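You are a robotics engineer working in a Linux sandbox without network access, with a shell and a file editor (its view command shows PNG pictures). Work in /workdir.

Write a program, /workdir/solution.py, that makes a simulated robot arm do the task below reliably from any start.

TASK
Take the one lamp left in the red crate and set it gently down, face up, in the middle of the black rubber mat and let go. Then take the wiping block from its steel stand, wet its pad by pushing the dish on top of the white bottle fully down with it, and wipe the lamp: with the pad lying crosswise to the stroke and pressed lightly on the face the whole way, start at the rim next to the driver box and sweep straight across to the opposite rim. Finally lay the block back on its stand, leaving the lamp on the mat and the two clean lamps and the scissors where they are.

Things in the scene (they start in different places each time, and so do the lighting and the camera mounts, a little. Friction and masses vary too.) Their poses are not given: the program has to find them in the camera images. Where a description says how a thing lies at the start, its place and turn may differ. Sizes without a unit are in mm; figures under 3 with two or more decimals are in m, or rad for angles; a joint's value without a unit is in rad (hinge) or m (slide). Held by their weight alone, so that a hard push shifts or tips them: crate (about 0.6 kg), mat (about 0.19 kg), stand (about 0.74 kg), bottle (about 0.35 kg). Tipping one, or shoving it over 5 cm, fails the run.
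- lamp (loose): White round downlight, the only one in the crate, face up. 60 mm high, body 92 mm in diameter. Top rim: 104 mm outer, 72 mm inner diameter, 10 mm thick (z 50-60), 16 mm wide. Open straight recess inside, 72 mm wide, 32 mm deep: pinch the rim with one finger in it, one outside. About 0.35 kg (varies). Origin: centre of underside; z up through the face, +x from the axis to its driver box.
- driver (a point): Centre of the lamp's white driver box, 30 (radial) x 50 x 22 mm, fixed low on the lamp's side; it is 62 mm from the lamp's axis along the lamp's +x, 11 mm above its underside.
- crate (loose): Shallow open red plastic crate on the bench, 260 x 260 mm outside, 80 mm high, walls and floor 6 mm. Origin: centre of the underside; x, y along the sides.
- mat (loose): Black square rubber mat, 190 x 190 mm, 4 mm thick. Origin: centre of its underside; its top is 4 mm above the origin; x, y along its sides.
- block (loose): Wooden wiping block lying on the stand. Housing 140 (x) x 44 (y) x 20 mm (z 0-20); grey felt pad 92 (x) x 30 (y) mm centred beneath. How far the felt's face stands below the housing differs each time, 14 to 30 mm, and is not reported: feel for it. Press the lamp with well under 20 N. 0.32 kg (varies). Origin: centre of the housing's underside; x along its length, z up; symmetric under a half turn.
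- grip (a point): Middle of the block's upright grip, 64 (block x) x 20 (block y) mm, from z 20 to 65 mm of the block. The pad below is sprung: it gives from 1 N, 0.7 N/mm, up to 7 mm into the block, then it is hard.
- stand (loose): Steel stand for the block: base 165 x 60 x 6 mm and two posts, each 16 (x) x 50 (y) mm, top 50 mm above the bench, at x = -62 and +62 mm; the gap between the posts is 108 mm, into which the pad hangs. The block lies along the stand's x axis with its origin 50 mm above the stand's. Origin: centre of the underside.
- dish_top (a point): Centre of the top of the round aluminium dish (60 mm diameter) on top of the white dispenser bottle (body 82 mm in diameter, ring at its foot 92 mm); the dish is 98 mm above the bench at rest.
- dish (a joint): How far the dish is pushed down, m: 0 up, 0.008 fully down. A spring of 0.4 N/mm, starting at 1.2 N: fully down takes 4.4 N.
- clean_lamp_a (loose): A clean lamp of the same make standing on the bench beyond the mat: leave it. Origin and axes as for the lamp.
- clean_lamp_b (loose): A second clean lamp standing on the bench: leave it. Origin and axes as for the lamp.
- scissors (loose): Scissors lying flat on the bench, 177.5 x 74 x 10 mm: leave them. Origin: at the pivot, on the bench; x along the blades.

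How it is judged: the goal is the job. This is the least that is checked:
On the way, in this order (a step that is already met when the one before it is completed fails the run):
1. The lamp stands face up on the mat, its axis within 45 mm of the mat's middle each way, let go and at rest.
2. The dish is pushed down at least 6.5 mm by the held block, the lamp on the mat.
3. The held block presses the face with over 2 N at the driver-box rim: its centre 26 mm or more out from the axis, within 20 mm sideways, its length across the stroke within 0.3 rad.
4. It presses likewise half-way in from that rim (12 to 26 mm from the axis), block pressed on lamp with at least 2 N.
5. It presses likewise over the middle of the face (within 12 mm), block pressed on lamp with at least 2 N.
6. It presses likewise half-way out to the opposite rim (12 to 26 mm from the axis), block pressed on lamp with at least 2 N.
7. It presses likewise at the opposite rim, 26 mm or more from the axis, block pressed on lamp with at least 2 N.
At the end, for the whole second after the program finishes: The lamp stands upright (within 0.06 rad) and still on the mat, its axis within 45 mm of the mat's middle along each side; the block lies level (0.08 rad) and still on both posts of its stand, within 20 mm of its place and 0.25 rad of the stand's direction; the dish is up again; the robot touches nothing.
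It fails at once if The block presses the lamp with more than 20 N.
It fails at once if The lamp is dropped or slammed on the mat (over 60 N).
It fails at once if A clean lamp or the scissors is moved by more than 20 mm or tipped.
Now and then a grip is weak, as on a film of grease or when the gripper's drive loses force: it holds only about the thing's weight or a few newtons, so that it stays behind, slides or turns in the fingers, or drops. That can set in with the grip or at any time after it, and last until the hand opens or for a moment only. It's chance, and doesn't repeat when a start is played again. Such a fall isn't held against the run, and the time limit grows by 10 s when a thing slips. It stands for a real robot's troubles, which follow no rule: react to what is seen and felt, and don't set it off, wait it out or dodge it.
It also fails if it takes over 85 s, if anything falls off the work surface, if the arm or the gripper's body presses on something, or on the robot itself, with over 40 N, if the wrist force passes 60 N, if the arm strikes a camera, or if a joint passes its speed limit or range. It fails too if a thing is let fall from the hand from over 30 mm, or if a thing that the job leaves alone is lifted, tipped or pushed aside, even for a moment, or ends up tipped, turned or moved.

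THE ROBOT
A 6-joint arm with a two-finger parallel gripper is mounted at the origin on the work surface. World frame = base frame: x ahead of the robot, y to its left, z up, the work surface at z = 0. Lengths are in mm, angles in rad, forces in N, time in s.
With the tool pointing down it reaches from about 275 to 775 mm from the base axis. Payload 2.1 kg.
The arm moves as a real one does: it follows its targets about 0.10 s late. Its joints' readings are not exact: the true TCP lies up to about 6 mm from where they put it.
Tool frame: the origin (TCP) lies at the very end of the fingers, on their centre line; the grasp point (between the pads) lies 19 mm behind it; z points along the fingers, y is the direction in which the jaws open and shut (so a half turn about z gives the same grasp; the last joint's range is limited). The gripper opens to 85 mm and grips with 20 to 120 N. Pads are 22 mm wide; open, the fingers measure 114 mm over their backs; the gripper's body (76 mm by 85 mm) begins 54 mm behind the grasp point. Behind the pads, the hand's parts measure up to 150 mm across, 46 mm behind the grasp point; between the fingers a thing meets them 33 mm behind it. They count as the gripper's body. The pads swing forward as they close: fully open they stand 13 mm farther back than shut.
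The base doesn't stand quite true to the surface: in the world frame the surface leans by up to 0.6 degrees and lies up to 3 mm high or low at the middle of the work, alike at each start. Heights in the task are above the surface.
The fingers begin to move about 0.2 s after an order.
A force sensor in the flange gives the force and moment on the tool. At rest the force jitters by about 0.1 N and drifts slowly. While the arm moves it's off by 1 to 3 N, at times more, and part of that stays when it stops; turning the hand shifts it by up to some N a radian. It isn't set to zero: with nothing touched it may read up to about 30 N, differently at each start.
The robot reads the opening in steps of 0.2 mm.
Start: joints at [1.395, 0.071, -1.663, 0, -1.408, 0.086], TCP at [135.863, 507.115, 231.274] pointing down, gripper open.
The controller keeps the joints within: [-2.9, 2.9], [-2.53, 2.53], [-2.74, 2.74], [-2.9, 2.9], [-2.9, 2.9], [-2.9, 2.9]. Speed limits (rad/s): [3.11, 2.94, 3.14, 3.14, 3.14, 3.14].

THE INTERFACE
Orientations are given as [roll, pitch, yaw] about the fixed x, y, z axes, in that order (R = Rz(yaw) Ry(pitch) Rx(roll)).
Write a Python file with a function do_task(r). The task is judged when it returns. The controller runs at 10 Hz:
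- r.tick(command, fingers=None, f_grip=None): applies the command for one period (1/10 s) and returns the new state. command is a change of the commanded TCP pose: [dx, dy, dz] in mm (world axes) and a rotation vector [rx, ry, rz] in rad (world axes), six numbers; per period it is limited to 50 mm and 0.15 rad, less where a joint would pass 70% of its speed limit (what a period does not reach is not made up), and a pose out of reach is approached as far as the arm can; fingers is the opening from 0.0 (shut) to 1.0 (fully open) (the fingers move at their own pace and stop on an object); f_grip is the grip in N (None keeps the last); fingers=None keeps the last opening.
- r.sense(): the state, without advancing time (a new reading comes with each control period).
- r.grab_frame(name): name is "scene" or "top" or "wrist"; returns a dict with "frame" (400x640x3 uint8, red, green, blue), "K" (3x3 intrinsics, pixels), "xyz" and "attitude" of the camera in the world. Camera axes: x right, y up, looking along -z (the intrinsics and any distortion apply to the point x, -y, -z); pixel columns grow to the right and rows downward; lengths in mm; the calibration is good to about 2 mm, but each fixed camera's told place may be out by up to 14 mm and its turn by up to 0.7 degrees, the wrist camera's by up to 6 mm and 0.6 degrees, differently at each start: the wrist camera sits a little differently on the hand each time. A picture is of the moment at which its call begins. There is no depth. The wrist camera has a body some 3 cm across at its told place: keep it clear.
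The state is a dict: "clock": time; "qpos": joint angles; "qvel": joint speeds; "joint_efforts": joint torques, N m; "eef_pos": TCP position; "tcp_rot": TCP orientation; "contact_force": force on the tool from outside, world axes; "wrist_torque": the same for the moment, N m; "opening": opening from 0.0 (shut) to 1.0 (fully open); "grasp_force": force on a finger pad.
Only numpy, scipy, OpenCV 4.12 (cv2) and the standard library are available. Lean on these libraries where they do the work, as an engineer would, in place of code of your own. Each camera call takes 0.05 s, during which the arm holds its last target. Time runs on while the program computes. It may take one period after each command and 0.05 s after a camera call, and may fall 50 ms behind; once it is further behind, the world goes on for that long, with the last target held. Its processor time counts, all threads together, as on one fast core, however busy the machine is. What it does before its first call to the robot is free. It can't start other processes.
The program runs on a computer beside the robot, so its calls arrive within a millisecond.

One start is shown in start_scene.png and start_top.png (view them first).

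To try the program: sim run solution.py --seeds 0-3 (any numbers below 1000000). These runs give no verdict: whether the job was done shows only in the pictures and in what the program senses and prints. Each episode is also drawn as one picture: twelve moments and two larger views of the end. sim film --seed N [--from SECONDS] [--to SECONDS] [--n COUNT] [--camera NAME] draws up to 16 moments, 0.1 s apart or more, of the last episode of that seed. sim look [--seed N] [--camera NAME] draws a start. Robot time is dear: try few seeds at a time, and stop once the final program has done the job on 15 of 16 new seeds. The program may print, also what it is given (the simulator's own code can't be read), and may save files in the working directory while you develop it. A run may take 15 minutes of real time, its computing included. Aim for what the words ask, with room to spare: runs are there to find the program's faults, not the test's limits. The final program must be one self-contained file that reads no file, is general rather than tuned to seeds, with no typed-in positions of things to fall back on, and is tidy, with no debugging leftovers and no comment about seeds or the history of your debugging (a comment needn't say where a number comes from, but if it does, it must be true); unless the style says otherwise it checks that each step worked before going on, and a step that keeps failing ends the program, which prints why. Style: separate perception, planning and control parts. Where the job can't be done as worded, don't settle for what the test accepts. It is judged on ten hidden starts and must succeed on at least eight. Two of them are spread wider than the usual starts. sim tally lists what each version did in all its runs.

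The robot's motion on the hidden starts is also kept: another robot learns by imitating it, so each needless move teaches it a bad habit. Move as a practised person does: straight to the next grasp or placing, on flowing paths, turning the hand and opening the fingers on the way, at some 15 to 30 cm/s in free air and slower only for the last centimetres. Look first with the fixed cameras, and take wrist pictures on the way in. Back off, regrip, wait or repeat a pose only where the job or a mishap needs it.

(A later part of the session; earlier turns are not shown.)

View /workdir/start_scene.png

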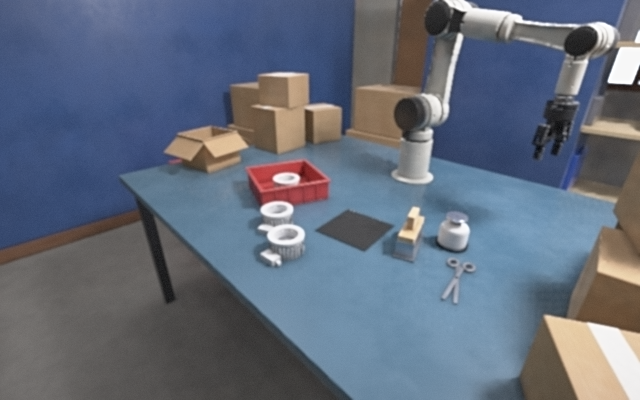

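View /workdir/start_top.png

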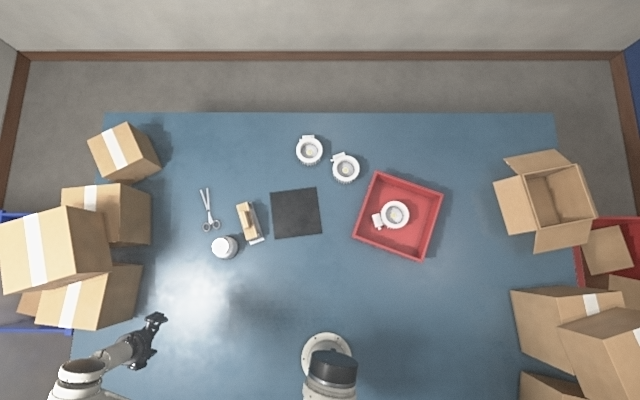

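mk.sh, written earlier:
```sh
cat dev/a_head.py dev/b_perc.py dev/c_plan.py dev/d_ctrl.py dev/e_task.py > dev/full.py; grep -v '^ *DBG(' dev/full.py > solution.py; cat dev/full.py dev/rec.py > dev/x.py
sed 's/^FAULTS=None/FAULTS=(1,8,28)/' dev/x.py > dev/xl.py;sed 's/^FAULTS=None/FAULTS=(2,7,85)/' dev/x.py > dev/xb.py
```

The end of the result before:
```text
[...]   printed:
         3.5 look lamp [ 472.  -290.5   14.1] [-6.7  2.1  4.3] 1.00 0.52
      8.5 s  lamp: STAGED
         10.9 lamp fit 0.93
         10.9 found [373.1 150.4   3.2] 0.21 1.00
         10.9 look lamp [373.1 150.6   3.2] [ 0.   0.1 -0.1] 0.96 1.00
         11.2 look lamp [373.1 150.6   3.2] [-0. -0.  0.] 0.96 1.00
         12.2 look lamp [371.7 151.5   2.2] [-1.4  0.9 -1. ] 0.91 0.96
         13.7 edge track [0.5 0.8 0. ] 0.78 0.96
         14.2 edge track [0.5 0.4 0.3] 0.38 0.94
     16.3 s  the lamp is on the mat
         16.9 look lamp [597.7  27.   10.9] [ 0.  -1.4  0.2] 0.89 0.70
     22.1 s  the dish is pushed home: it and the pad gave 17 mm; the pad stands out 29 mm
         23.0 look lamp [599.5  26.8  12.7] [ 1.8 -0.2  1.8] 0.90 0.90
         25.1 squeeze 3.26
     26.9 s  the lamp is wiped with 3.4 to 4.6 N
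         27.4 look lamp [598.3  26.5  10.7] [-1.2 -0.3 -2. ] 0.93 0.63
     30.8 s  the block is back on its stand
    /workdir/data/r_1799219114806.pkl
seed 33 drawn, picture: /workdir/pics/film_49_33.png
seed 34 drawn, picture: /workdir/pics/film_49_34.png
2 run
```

```bash
cd /workdir; python3 dev/ws.py data/r_1799218997366.pkl 16 31; python3 dev/tk.py data/r_1799219122533.pkl 8 11 | cut -c1-90 | sed -n '1~2p'; python3 dev/tk.py data/r_1799219015839.pkl 22 27.3 | cut -c1-110; python3 dev/ws.py data/r_1799219015839.pkl 4 7.5 pics/c.png
```

View /workdir/pics/b.png

View /workdir/pics/c.png

```text
8.05 [0. 0. 0.] [0. 0. 0.] 0.82 [425.9  47.9 123. ] [ 1.6 -2.   5.8] 70.0 2
8.25 [0. 0. 0.] [0. 0. 0.] 0.82 [425.8  47.9 122.9] [ 0.1 -1.9  7.2] 70.0 2
8.45 [0. 0. 0.] [0. 0. 0.] 1.0 [425.8  47.9 122.9] [ 0.  -1.4  7.5] 70.0 2
8.65 [0.  0.  0.9] [0. 0. 0.] 1.0 [425.9  47.9 123.1] [ 0.3 -2.4 11.3] 84.9 0
8.85 [ 0.   0.  12.4] [0. 0. 0.] 1.0 [425.1  47.6 129.9] [ 0.1 -2.1 10.7] 84.9 0
9.05 [-0.4  1.2 18. ] [-0.9  1.7 -0. ] 1.0 [422.2  48.2 153.7] [ 0.6 -2.7 10.2] 84.9 0
9.25 [-1.2  3.5 10.9] [-2.8  5.3  0. ] 1.0 [421.4  51.7 189.4] [-0.6 -1.6 12. ] 84.9 0
9.45 [-1.2  3.7  0.4] [-2.9  5.5 -0. ] 1.0 [418.8  61.3 204.6] [ 1.2 -1.8 12.3] 84.9 0
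9.65 [-1.2  3.7  0. ] [-2.9  5.5  0. ] 1.0 [415.6  68.1 204.2] [ 1.6 -0.1 12.5] 84.9 0
9.85 [-1.2  3.6  0. ] [-2.8  5.3 -0. ] 1.0 [413.2  74.6 204.5] [ 1.5 -1.3 12.9] 84.9 0
10.05 [-0.4  1.3 -0.2] [-1.   1.9 -0. ] 1.0 [411.9  80.4 203.2] [ 2.2 -1.3 12.3] 84.9 0
10.25 [-0.   0.  -0.6] [-0.  0.  0.] 1.0 [411.8  81.3 201.6] [ 2.2 -0.4 12.1] 84.9 0
10.45 [0. 0. 0.] [0. 0. 0.] 1.0 [413.3  81.4 204.1] [ 2.3 -0.4 11.8] 84.9 0
10.65 [0. 0. 0.] [0. 0. 0.] 1.0 [413.9  81.6 204.7] [ 2.2 -0.8 11.8] 84.9 0
10.85 [-2.3  1.1 -0. ] [-0.1 -0.1 -0. ] 1.0 [413.8  81.8 204.4] [ 2.8 -0.8 11.8] 84.9 0
22.04 [ 3.4 26.3 -0. ] [0. 0. 0.] 0.0 [381.6 287.1 183.7] [  5.  -10.   10.9] 19.1 78
22.14 [ 3.4 26.3 -0. ] [0. 0. 0.] 0.0 [384.8 313.4 183.2] [  4.  -10.5  10.4] 19.1 78
22.24 [ 3.4 26.2 -0. ] [0. 0. 0.] 0.0 [388.4 340.  183.2] [ 4.2 -9.8 10.7] 19.1 78
22.34 [ 3.  22.9 -0. ] [0. 0. 0.] 0.0 [391.7 365.6 183.1] [ 4.1 -9.2  9.4] 19.1 78
22.44 [ 1.9 14.3 -4.7] [0. 0. 0.] 0.0 [394.4 387.3 181.6] [ 3.4 -8.7 10.3] 19.1 78
22.54 [ 0.6  4.9 -8.9] [0. 0. 0.] 0.0 [395.8 400.4 176. ] [ 3.4 -9.1 10.9] 19.1 78
22.64 [ 0.   0.3 -4.9] [0. 0. 0.] 0.0 [396.2 404.7 167.9] [ 3.9 -9.1 10.1] 19.1 78
22.74 [ 0.   0.  -3.2] [0. 0. 0.] 0.0 [396.8 405.5 163.9] [ 3.4 -9.6 10.5] 19.1 78
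22.84 [ 0.   0.  -3.2] [0. 0. 0.] 0.0 [397.1 405.7 161.4] [ 3.8 -9.7 11. ] 19.1 78
22.94 [ 0.   0.  -3.2] [0. 0. 0.] 0.0 [397.2 405.8 158.1] [  3.8 -10.3  11.5] 19.1 78
23.04 [ 0.   0.  -3.2] [0. 0. 0.] 0.0 [397.1 405.7 154.3] [ 3.9 -9.4 10.7] 19.1 78
23.14 [ 0.   0.  -3.2] [0. 0. 0.] 0.0 [397.1 405.6 150.8] [ 3.8 -9.3 10.7] 19.1 78
23.24 [ 0.   0.  -3.2] [0. 0. 0.] 0.0 [397.1 405.6 147.4] [ 3.7 -9.6 10.2] 19.1 78
23.34 [ 0.   0.  -3.2] [0. 0. 0.] 0.0 [397.1 405.6 144.2] [  3.3 -10.1  12.2] 19.1 78
23.44 [ 0.  0. -3.] [0. 0. 0.] 0.0 [397.2 405.7 141.1] [  4.1 -10.   13.5] 19.1 78
23.54 [ 0.   0.  -2.1] [0. 0. 0.] 0.0 [397.2 405.7 138.3] [ 3.6 -9.7 13.5] 19.1 78
23.64 [ 0.   0.  -2.1] [0. 0. 0.] 0.0 [397.2 405.7 136.1] [ 3.2 -9.8 14.5] 19.1 78
23.74 [ 0.   0.  -1.5] [0. 0. 0.] 0.0 [397.2 405.7 134.2] [ 3.5 -9.9 14.5] 19.1 78
23.84 [ 0.   0.  -1.5] [0. 0. 0.] 0.0 [397.2 405.7 132.7] [  3.  -10.   15.8] 19.1 78
23.94 [ 0.   0.  -0.8] [0. 0. 0.] 0.0 [397.2 405.7 131.4] [ 3.  -9.9 16.1] 19.1 78
24.04 [ 0.   0.  -0.8] [0. 0. 0.] 0.0 [397.3 405.7 130.6] [  2.8 -10.9  20.8] 19.1 79
24.14 [0.  0.  1.3] [0. 0. 0.] 0.0 [397.3 405.7 130.5] [  2.  -10.9  22.7] 19.1 79
24.24 [0.  0.  7.1] [0. 0. 0.] 0.0 [397.1 405.5 131.3] [ 4.5 -8.6 15.2] 19.1 79
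24.34 [ 0.1 -0.2 11.6] [ 0. -0.  0.] 0.0 [396.5 404.8 137.7] [ 3.8 -8.9 12.4] 19.1 79
24.44 [ 1.8 -3.7  9.3] [ 0. -0.  0.] 0.0 [397.  404.5 149.2] [ 4.  -8.2  9.9] 19.1 78
24.59 [  5.7 -12.    3. ] [ 0.  -0.   0.1] 0.0 [400.3 400.  160.1] [ 3.6 -7.5 10.1] 19.1 78
24.69 [  9.6 -20.2   0.1] [ 0.  -0.   0.1] 0.0 [406.1 387.4 161.6] [ 3.2 -7.9 10.4] 19.1 78
24.79 [ 11.4 -23.8   0. ] [ 0.  -0.   0.1] 0.0 [415.5 366.5 161.8] [ 3.8 -9.1 11.2] 19.1 78
24.89 [ 11.4 -23.9   0. ] [ 0.  -0.   0.2] 0.0 [427.  342.7 162.1] [ 4.4 -9.4 11.4] 19.1 78
24.99 [ 11.4 -23.9   0. ] [ 0.  -0.   0.2] 0.0 [438.7 318.5 162.3] [  4.5 -10.4  10. ] 19.1 78
25.09 [ 11.4 -23.9   0. ] [ 0.  -0.   0.2] 0.0 [450.1 294.5 162.4] [ 2.9 -9.5  9.6] 19.1 78
25.19 [ 11.4 -23.9   0. ] [ 0.  -0.   0.2] 0.0 [461.5 270.6 162.4] [  3.8 -10.7  10.3] 19.1 78
25.29 [ 11.4 -23.9   0. ] [ 0.  -0.   0.2] 0.0 [472.9 246.6 162.4] [ 4.1 -9.9 10.2] 19.1 78
25.39 [ 11.4 -23.9   0. ] [ 0.  -0.   0.2] 0.0 [484.3 222.7 162.4] [ 3.1 -6.7 10.1] 19.1 78
25.49 [ 11.4 -23.9   0. ] [ 0.  -0.   0.2] 0.0 [495.2 198.6 162.4] [ 2.9 -9.  10.3] 19.1 78
25.59 [ 11.4 -23.9   0. ] [ 0.  -0.   0.2] 0.0 [506.9 174.8 162.5] [ 4.4 -9.4  9.9] 19.1 78
25.69 [ 11.4 -23.9   0. ] [ 0.  -0.   0.2] 0.0 [518.3 150.9 162.5] [  3.7 -10.6  11. ] 19.1 78
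25.84 [ 11.5 -24.   -0.1] [ 0.  -0.   0.2] 0.0 [530.8 123.8 162.1] [ 2.7 -9.1  9.9] 19.1 78
25.94 [ 11.7 -24.3  -0.4] [-0.  -0.   0.2] 0.0 [541.  103.7 162.6] [  2.7 -10.   10.6] 19.1 78
26.04 [ 11.9 -24.7  -1.2] [-0.  -0.   0.2] 0.0 [552.8  79.2 162.1] [  3.2 -11.4   9.7] 19.1 78
26.14 [ 12.1 -25.   -5.9] [-0.  -0.   0.2] 0.0 [564.6  54.  160.1] [  3.7 -10.2  11.6] 19.1 78
26.24 [ 11.1 -22.9 -12.3] [-0.  -0.   0.1] 0.0 [576.7  29.4 153.5] [ 3.7 -9.9 11.3] 19.1 78
26.34 [  7.4 -15.2 -14.3] [-0.  -0.   0.1] 0.0 [586.9   7.4 141.1] [  3.6 -11.3  11.4] 19.1 78
26.44 [ 2.9 -6.  -9.8] [-0. -0.  0.] 0.0 [592.9  -7.2 126.7] [  4.8 -11.3  10.8] 19.1 78
26.54 [ 0.3 -0.6 -4. ] [-0. -0.  0.] 0.0 [595.3 -12.4 116.9] [ 4.2 -9.9  9.5] 19.1 78
26.64 [ 0.   0.  -1.1] [0. 0. 0.] 0.0 [596.8 -12.3 114.4] [ 3.4 -9.8 12.1] 19.1 78
26.74 [ 0.  0. -1.] [0. 0. 0.] 0.0 [597.7 -11.8 114.3] [  3.6 -10.1  12.6] 19.1 78
26.84 [ 0.   0.  -0.5] [0. 0. 0.] 0.0 [597.8 -11.7 113.6] [  3.4 -10.2  13.4] 19.1 78
26.94 [0.  0.  0.3] [0. 0. 0.] 0.0 [597.7 -11.7 112.7] [  3.9 -10.4  13.8] 19.1 78
27.04 [0.  0.  0.3] [0. 0. 0.] 0.0 [597.7 -11.6 112.4] [  4.5 -10.1  14. ] 19.1 78
27.14 [0. 0. 0.] [0. 0. 0.] 0.0 [597.6 -11.6 112.3] [  4.5 -10.2  14.1] 19.1 78
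27.24 [-0.1  0.3 -0.1] [0. 0. 0.] 0.0 [597.6 -11.6 112.2] [  4.5 -10.2  14.1] 19.1 78
```

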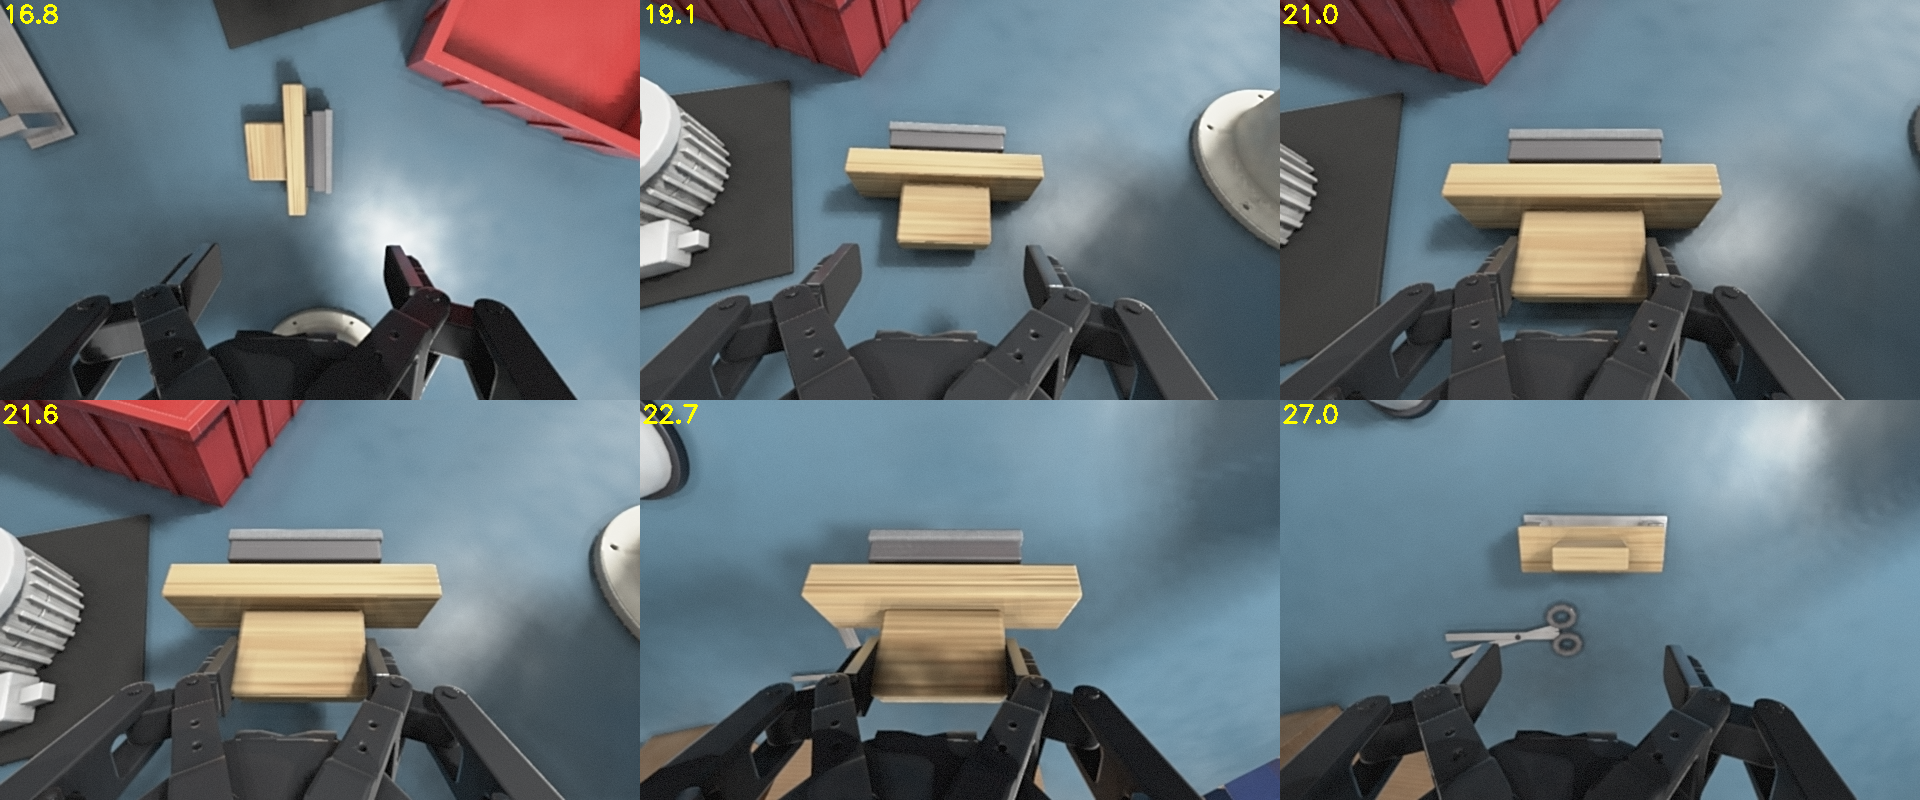

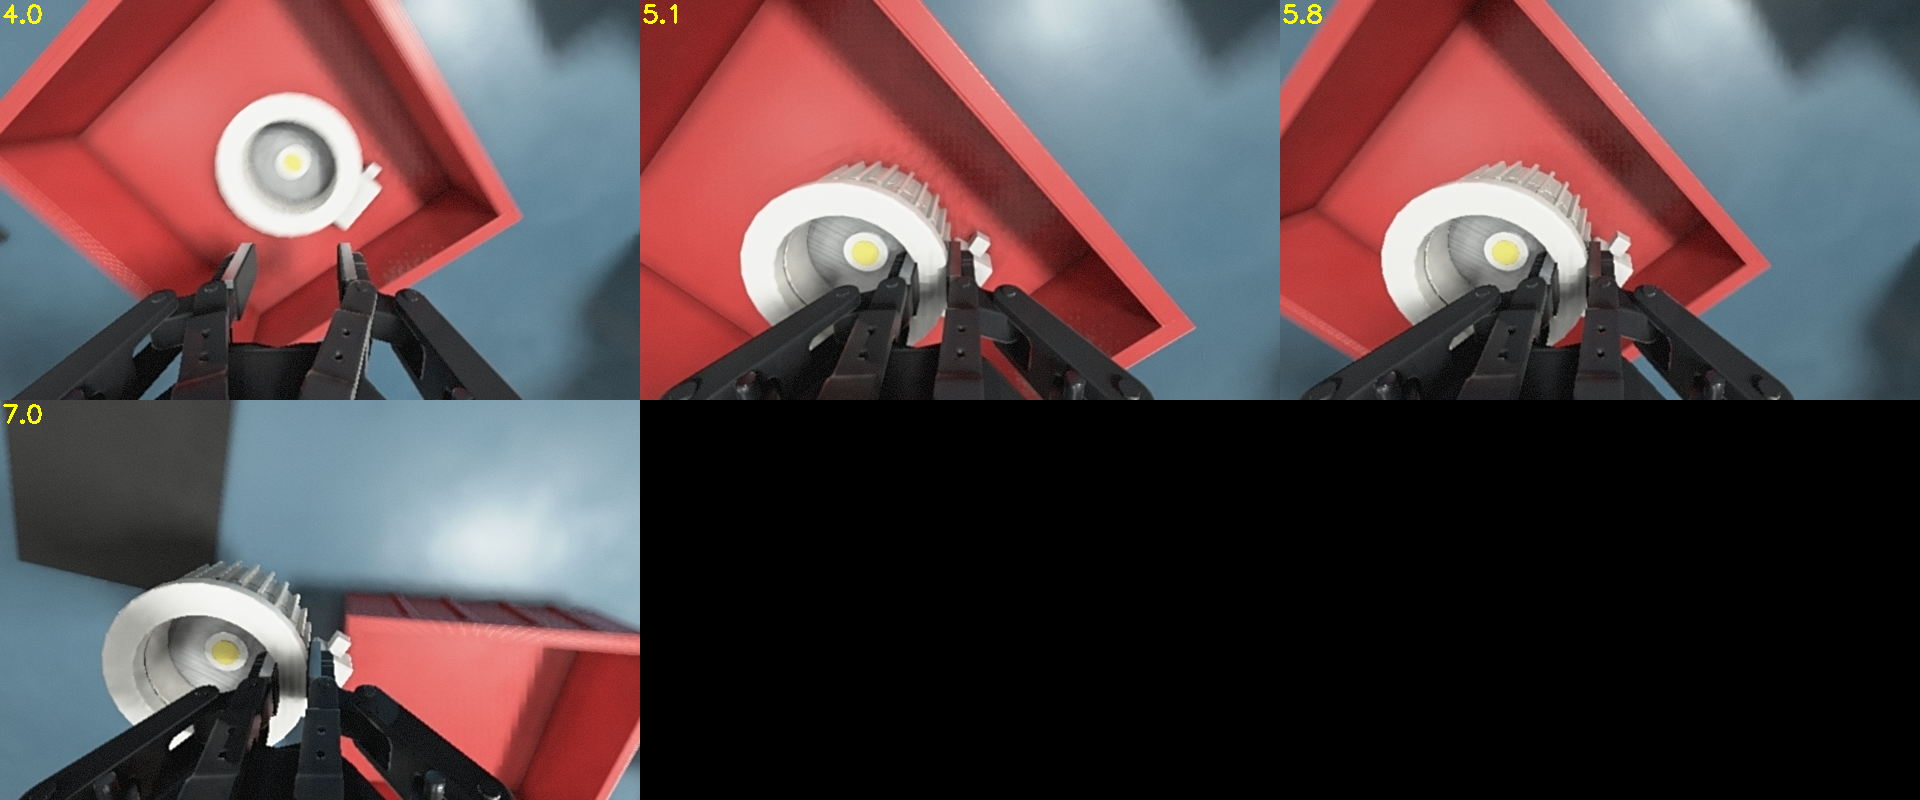

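```bash
cd /workdir; cat > dev/e7.py <<'E'
from ed import Ed
e=Ed('b_perc.py')
e.r("np.arange(-140, 141, 20)","np.arange(-108, 109, 18)")
e.r('''        fits.append((overlap(pose) + 0.5 * support - max(0, -6 - lowest) / 50, pose))
''','''        unlikely = max(0, bench - 6 - lowest) / 50 + (tilt_of(pose) > 2.1) + 0.06 * (tilt_of(pose) > 0.11)
        fits.append((overlap(pose) + 0.5 * support - unlikely, pose))
''')
e.r("def find_fallen_block(view, blob):","def find_fallen_block(view, blob, bench):")
e.r('''"""Pose of the block, lying any way, that best explains a patch of wood; None if none does."""''','''"""Pose of the block, upright to toppled, that best explains a patch of wood, or None."""''')
e.r('''    fits = []
    for _, pose in sorted(guesses, key=lambda guess: -guess[0])[:12]:
''','''    fits = []
    for _, pose in sorted(guesses, key=lambda guess: -guess[0])[:12] + [guesses[len(guesses) // 2]]:
''')
e.r("(0, -0.3, 0.3, -0.65, 0.65)","(-0.65, -0.3, 0, 0.3, 0.65)")
e.r("LEANING_LAMP = Shape","WHOLE_LAMP = Shape");e.s=e.s.replace("LEANING_LAMP","WHOLE_LAMP").replace("                                  circle(46, 0, 32)","                                circle(46, 0, 32)").replace("                     LAMP_SOLIDS, bloom=0.8)","                   LAMP_SOLIDS, bloom=0.8)");e.r("BLOCK_ENDS = ","BLOCK_ENDS = ")
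e=Ed('c_plan.py')
e.between("def plan_flight","def rim_grip",'''def plan_traverse(start, goal):
    """The level part of a flight: straight, unless it must bow out round the robot's base."""
    across = Stroke.at_speed((goal - start) * (1 - UP), TRAVEL_SPEED)
    times = np.linspace(0, across.duration, 48)
    path = start[:2] + across.progress(times)[:, None] * across.change[:2]
    radii = np.linalg.norm(path, axis=1)
    nearest, strokes = radii.argmin(), [across]
    bow = min(NEAREST_REACH + 25, radii[0], radii[-1]) - radii[nearest]
    if bow > 3:
        out, when = np.r_[bow * path[nearest] / radii[nearest], 0, 0, 0, 0], times[nearest]
        strokes += [Stroke(out, 0.0, when), Stroke(-out, when, across.duration - when)]
    return strokes, times


def safe_heights(path, load, things):
    """Per target on a path, the least TCP height at which `load` clears the things."""
    points = load @ Rotation.from_euler("xyz", path[:, 3:]).as_matrix().transpose(0, 2, 1)
    heights = CLEARANCE - points[..., 2].min(1)
    for foot, radius, height in things:
        near = np.linalg.norm(path[:, None, :2] + points[..., :2] - foot[:2], axis=2) < radius + 26
        if near.any():
            needed = foot[2] + height + CLEARANCE - points[..., 2]
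            heights = np.maximum(heights, np.where(near, needed, 0).max(1))
    return heights


def plan_flight(start, goal, load, things, rise, drop, slack, cruise=0.0):
    """Lift, traverse and descent, overlapping as far as the obstacles allow.

    The hand keeps within `slack` of the upright through the start for the first `rise`
    and of that through the goal for the last `drop`, and traverses at `cruise` or higher.
    `load` are the points in the tool frame that must clear the `things`.
    """
    traverse, times = plan_traverse(start, goal)
    duration = times[-1]
    path = start + sum(s.progress(times)[:, None] * s.change for s in traverse)
    free = np.min([np.linalg.norm((path - end) * AS_MM * (1 - UP), axis=1)
                   for end in (start, goal)], axis=0) > slack
    if not free.any():
        return traverse + [Stroke.at_speed((goal - start) * UP, LIFT_SPEED, duration / 2)]
    times = times[free]
    floor = safe_heights(path[free], load, things).clip(min(start[2] + rise, goal[2] + drop))
    floor[-1] = max(floor[-1], goal[2] + drop)
    if rise:
        floor[0] = max(floor[0], start[2] + rise)
    cruise = max(cruise, floor.max() + 4)

    def clears(delay, *strokes):
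        climbed = sum(s.progress(times + delay) * s.change[2] for s in strokes)
        return (start[2] + climbed >= floor).all()

    climb, delay = (cruise - start[2]) * UP, 0.0
    lift = Stroke.at_speed(climb, LIFT_SPEED) if climb[2] > 0 else Stroke(climb, 0.0, duration)
    while not clears(delay, lift):
        delay += PERIOD / 2
    last = max(delay + duration, lift.end)
    sink = Stroke.at_speed((goal[2] - cruise) * UP, LIFT_SPEED, last)
    while (sink.start >= PERIOD / 2 and sink.end - PERIOD / 2 >= last
           and clears(delay, lift, sink.delayed(-PERIOD / 2))):
        sink = sink.delayed(-PERIOD / 2)
    return [lift, sink] + [stroke.delayed(delay) for stroke in traverse]


''')
e.r('''    def progress(self''','''    def delayed(self, time):
        return Stroke(self.change, self.start + time, self.duration)

    def progress(self''')
e=Ed('d_ctrl.py')
e.r("[Stroke(s.change, s.start + self.time, s.duration) for s in strokes]","[stroke.delayed(self.time) for stroke in strokes]")
e.between('''        """Come to rest, and report''',"    def brake",'''        """Come to rest and take up any motion that the controller left out."""
        self.finish()
        self.step()
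        if np.abs((target_for(self.tool) - self.target) * AS_MM).max() > 6:
            self.step()
            self.step()
            self.target = target_for(self.tool)

''')
e.r("sink=10.0 if len(levels) < 2 else 5.0","sink=6.0 if levels else 15.0")
e=Ed('e_task.py')
e.r('''        if not NEAREST_REACH < np.linalg.norm(tool[:2, 3]) < FARTHEST_REACH:
            raise Failure("the next pose is out of the arm's reach")
''','''        if not NEAREST_REACH - 25 < np.linalg.norm(tool[:2, 3]) < FARTHEST_REACH:
            raise Failure("the next pose is out of the arm's reach")
        if tilt_of(tool @ POINT_DOWN) > STEEPEST_SLANT:
            raise Failure("the thing lies so that the hand can't get at it")
''')
e.r("SEARCH_HEIGHT = 200.0","SEARCH_HEIGHT, STEEPEST_SLANT = 200.0, 1.2")
e.r("find_fallen_block(view, blob)","find_fallen_block(view, blob, scene.bench)")
e.r('''        start = make_pose((WIPE_START, 0, LAMP_HEIGHT + self.pad + 8), turn)
''','''        # The pad was gauged on the dish; the farther off that is, the more the bench's lean counts.
        margin = 6 + 0.018 * np.linalg.norm(lamp.position - self.scene.bottle.position)
        start = make_pose((WIPE_START, 0, LAMP_HEIGHT + self.pad + margin), turn)
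''')
e.r("press_lightly(WIPE_FORCE, 24)","press_lightly(WIPE_FORCE, 2 * margin + 12)")
e.r("[2, 3] - 8 - arm.height)","[2, 3] - margin - arm.height, margin)")
e.r("PAD_SHORTEST - 9 < pad < PAD_LONGEST + 9","PAD_SHORTEST - 11 < pad < PAD_LONGEST + 11")
e.r('''        if pinches_ends(self.grip):
            return self.search(scene.block)
''','')
e.r("raised(tool, sag + (","raised(tool, max(sag, 0) + (")
E
PYTHONPATH=dev python3 dev/e7.py; sh dev/mk.sh; mkdir data/b6; mv data/r_* data/b6; cat > dev/t11.py <<'E'
exec(open('dev/lib.py').read())
def DBG(*a):pass
S={'lamp':LAMP,'whole':WHOLE_LAMP,'whole0':Shape([np.hstack([WHOLE_LAMP.points,WHOLE_LAMP.tangents])],LAMP_SOLIDS,.2),'rim0':Shape(RIM_EDGES,LAMP_SOLIDS,.2)}
for f in sorted(glob.glob('data/b[256]/r_*.pkl')):
    d,W=wrists(f);H=[v for v in W if 12<v.s['opening']*85<15 and v.s['clock']<9]
    if len(H)<2: continue
    o=''
    for n,sp in(('whole',ANY_WAY),('whole0',ANY_WAY),('whole0',(3,3,6,.03,.03,.03)),('rim0',(2,2,6,.005,.005,.03))):
        v=H[0];p,s=max([fit_pose(v,RIM,levelled(v.tool@make_pose((0,y,35))),(5,5,5,.001,.001,.001)) for y in(44,-44)],key=lambda x:x[1])
        p,s=fit_pose(v,S[n],p,sp);g=np.linalg.inv(v.tool)@p;o+=' || %.2f'%s
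        for v in H[1:3]:
            q,s=fit_pose(v,S[n],v.tool@g,sp);o+=' %4.1f/%3.1f'%((np.linalg.inv(v.tool@g)@q)[2,3],turn_between(v.tool@g,q)*57)
    print(f[5:7],o)
for f,t in(('data/b6/r_1799218997366.pkl',27),('data/b6/r_1799219010431.pkl',30.5),('data/b6/r_1799218997366.pkl',16.8),('data/b6/r_1799219010431.pkl',19.3),('data/b3/r_1799217989953.pkl',16.6),('data/b5/r_1799218690130.pkl',15.6),('data/b5/r_1799218747019.pkl',14.3)):
    d,W=wrists(f);v=min(W,key=lambda v:abs(v.s['clock']-t));t0=time.process_time();p=find_fallen_block(v,wood_blob(v,v.tool[:3,3]),5)
    print(t,time.process_time()-t0,None if p is None else (p[:3,3],tilt_of(p)*57))
E
python3 dev/t11.py; mkdir data/g1; mv data/g_* data/g1; sim run dev/grab.py --seeds 100-135 | grep -c ran
```

```text
b2  || 0.87  0.2/0.7 || 0.79  0.4/1.1 || 0.77  0.3/0.8 || 0.87 -0.1/0.0
b2  || 0.81 -4.5/1.0 -4.1/0.7 || 0.79 -5.1/0.7 -4.9/0.9 || 0.81 -5.1/0.5 -4.8/0.7 || 0.87 -5.4/0.1 -5.4/0.1
b2  || 0.70 -1.6/1.6 || 0.72 -2.3/1.4 || 0.68 -2.3/1.3 || 0.76 -4.1/0.1
b5  || 0.84  0.1/0.0 -0.7/0.2 || 0.77 -0.7/0.4 -0.3/0.2 || 0.75 -0.5/0.3 -0.4/0.2 || 0.86 -0.2/0.0 -0.3/0.0
b5  || 0.87 -0.1/0.3 -0.9/0.6 || 0.78  0.4/0.1 -0.1/0.1 || 0.78  0.2/0.1  0.0/0.1 || 0.92  0.0/0.0 -0.3/0.0
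b5  || 0.87  0.2/0.9 -0.1/1.2 || 0.84 -0.6/0.3 -0.6/0.6 || 0.84 -0.7/0.2 -0.7/0.5 || 0.91 -0.9/0.0 -0.9/0.0
b5  || 0.82 -0.5/0.3 -0.4/0.3 || 0.81 -0.3/0.6 -0.3/0.7 || 0.84 -0.8/0.4 -1.0/0.1 || 0.82 -0.6/0.0 -0.4/0.0
b5  || 0.85 -1.1/0.1 -0.3/0.3 || 0.76 -0.5/0.6 -1.1/0.1 || 0.76 -0.8/0.4 -1.3/0.1 || 0.90 -1.3/0.0 -1.1/0.0
b5  || 0.88 -0.4/0.3 -0.7/0.5 || 0.86 -0.4/0.2 -0.7/0.6 || 0.86 -0.5/0.0 -0.7/0.3 || 0.89 -0.4/0.0 -0.8/0.0
b6  || 0.75  0.1/0.4 -0.7/0.6 || 0.69  0.2/0.4 -1.8/0.5 || 0.76  0.2/0.3 -1.3/0.7 || 0.75 -0.2/0.0 -1.4/0.0
b6  || 0.79 -0.2/0.9 -1.2/0.9 || 0.76 -0.1/0.8 -0.7/1.3 || 0.79 -0.4/0.5 -1.8/0.6 || 0.77 -0.4/0.0 -1.8/0.0
b6  || 0.88 -0.6/0.3 -0.8/0.4 || 0.85 -0.5/0.3 -0.9/0.3 || 0.85 -0.6/0.3 -1.0/0.2 || 1.00 -0.9/0.0 -1.4/0.0
27 0.3960280269999994 (array([423.6, 341.5,  54.1]), np.float64(4.817041775808924))
30.5 0.5144598470000004 (array([408.6, 381.4,  50.4]), np.float64(0.7512332658461432))
16.8 0.2804296449999999 (array([326.8,  11.8,  19.7]), np.float64(85.59451118995912))
19.3 0.2824246739999996 (array([330.6, -63.3,  14.9]), np.float64(80.93842122720558))
16.6 0.2865821870000005 (array([403.2, 182.3,  28. ]), np.float64(2.204994768578067))
15.6 0.2859956969999997 None
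14.3 0.2750043719999997 (array([551.4, 329.4, 110.5]), np.float64(1.2257462558952539))
36
```

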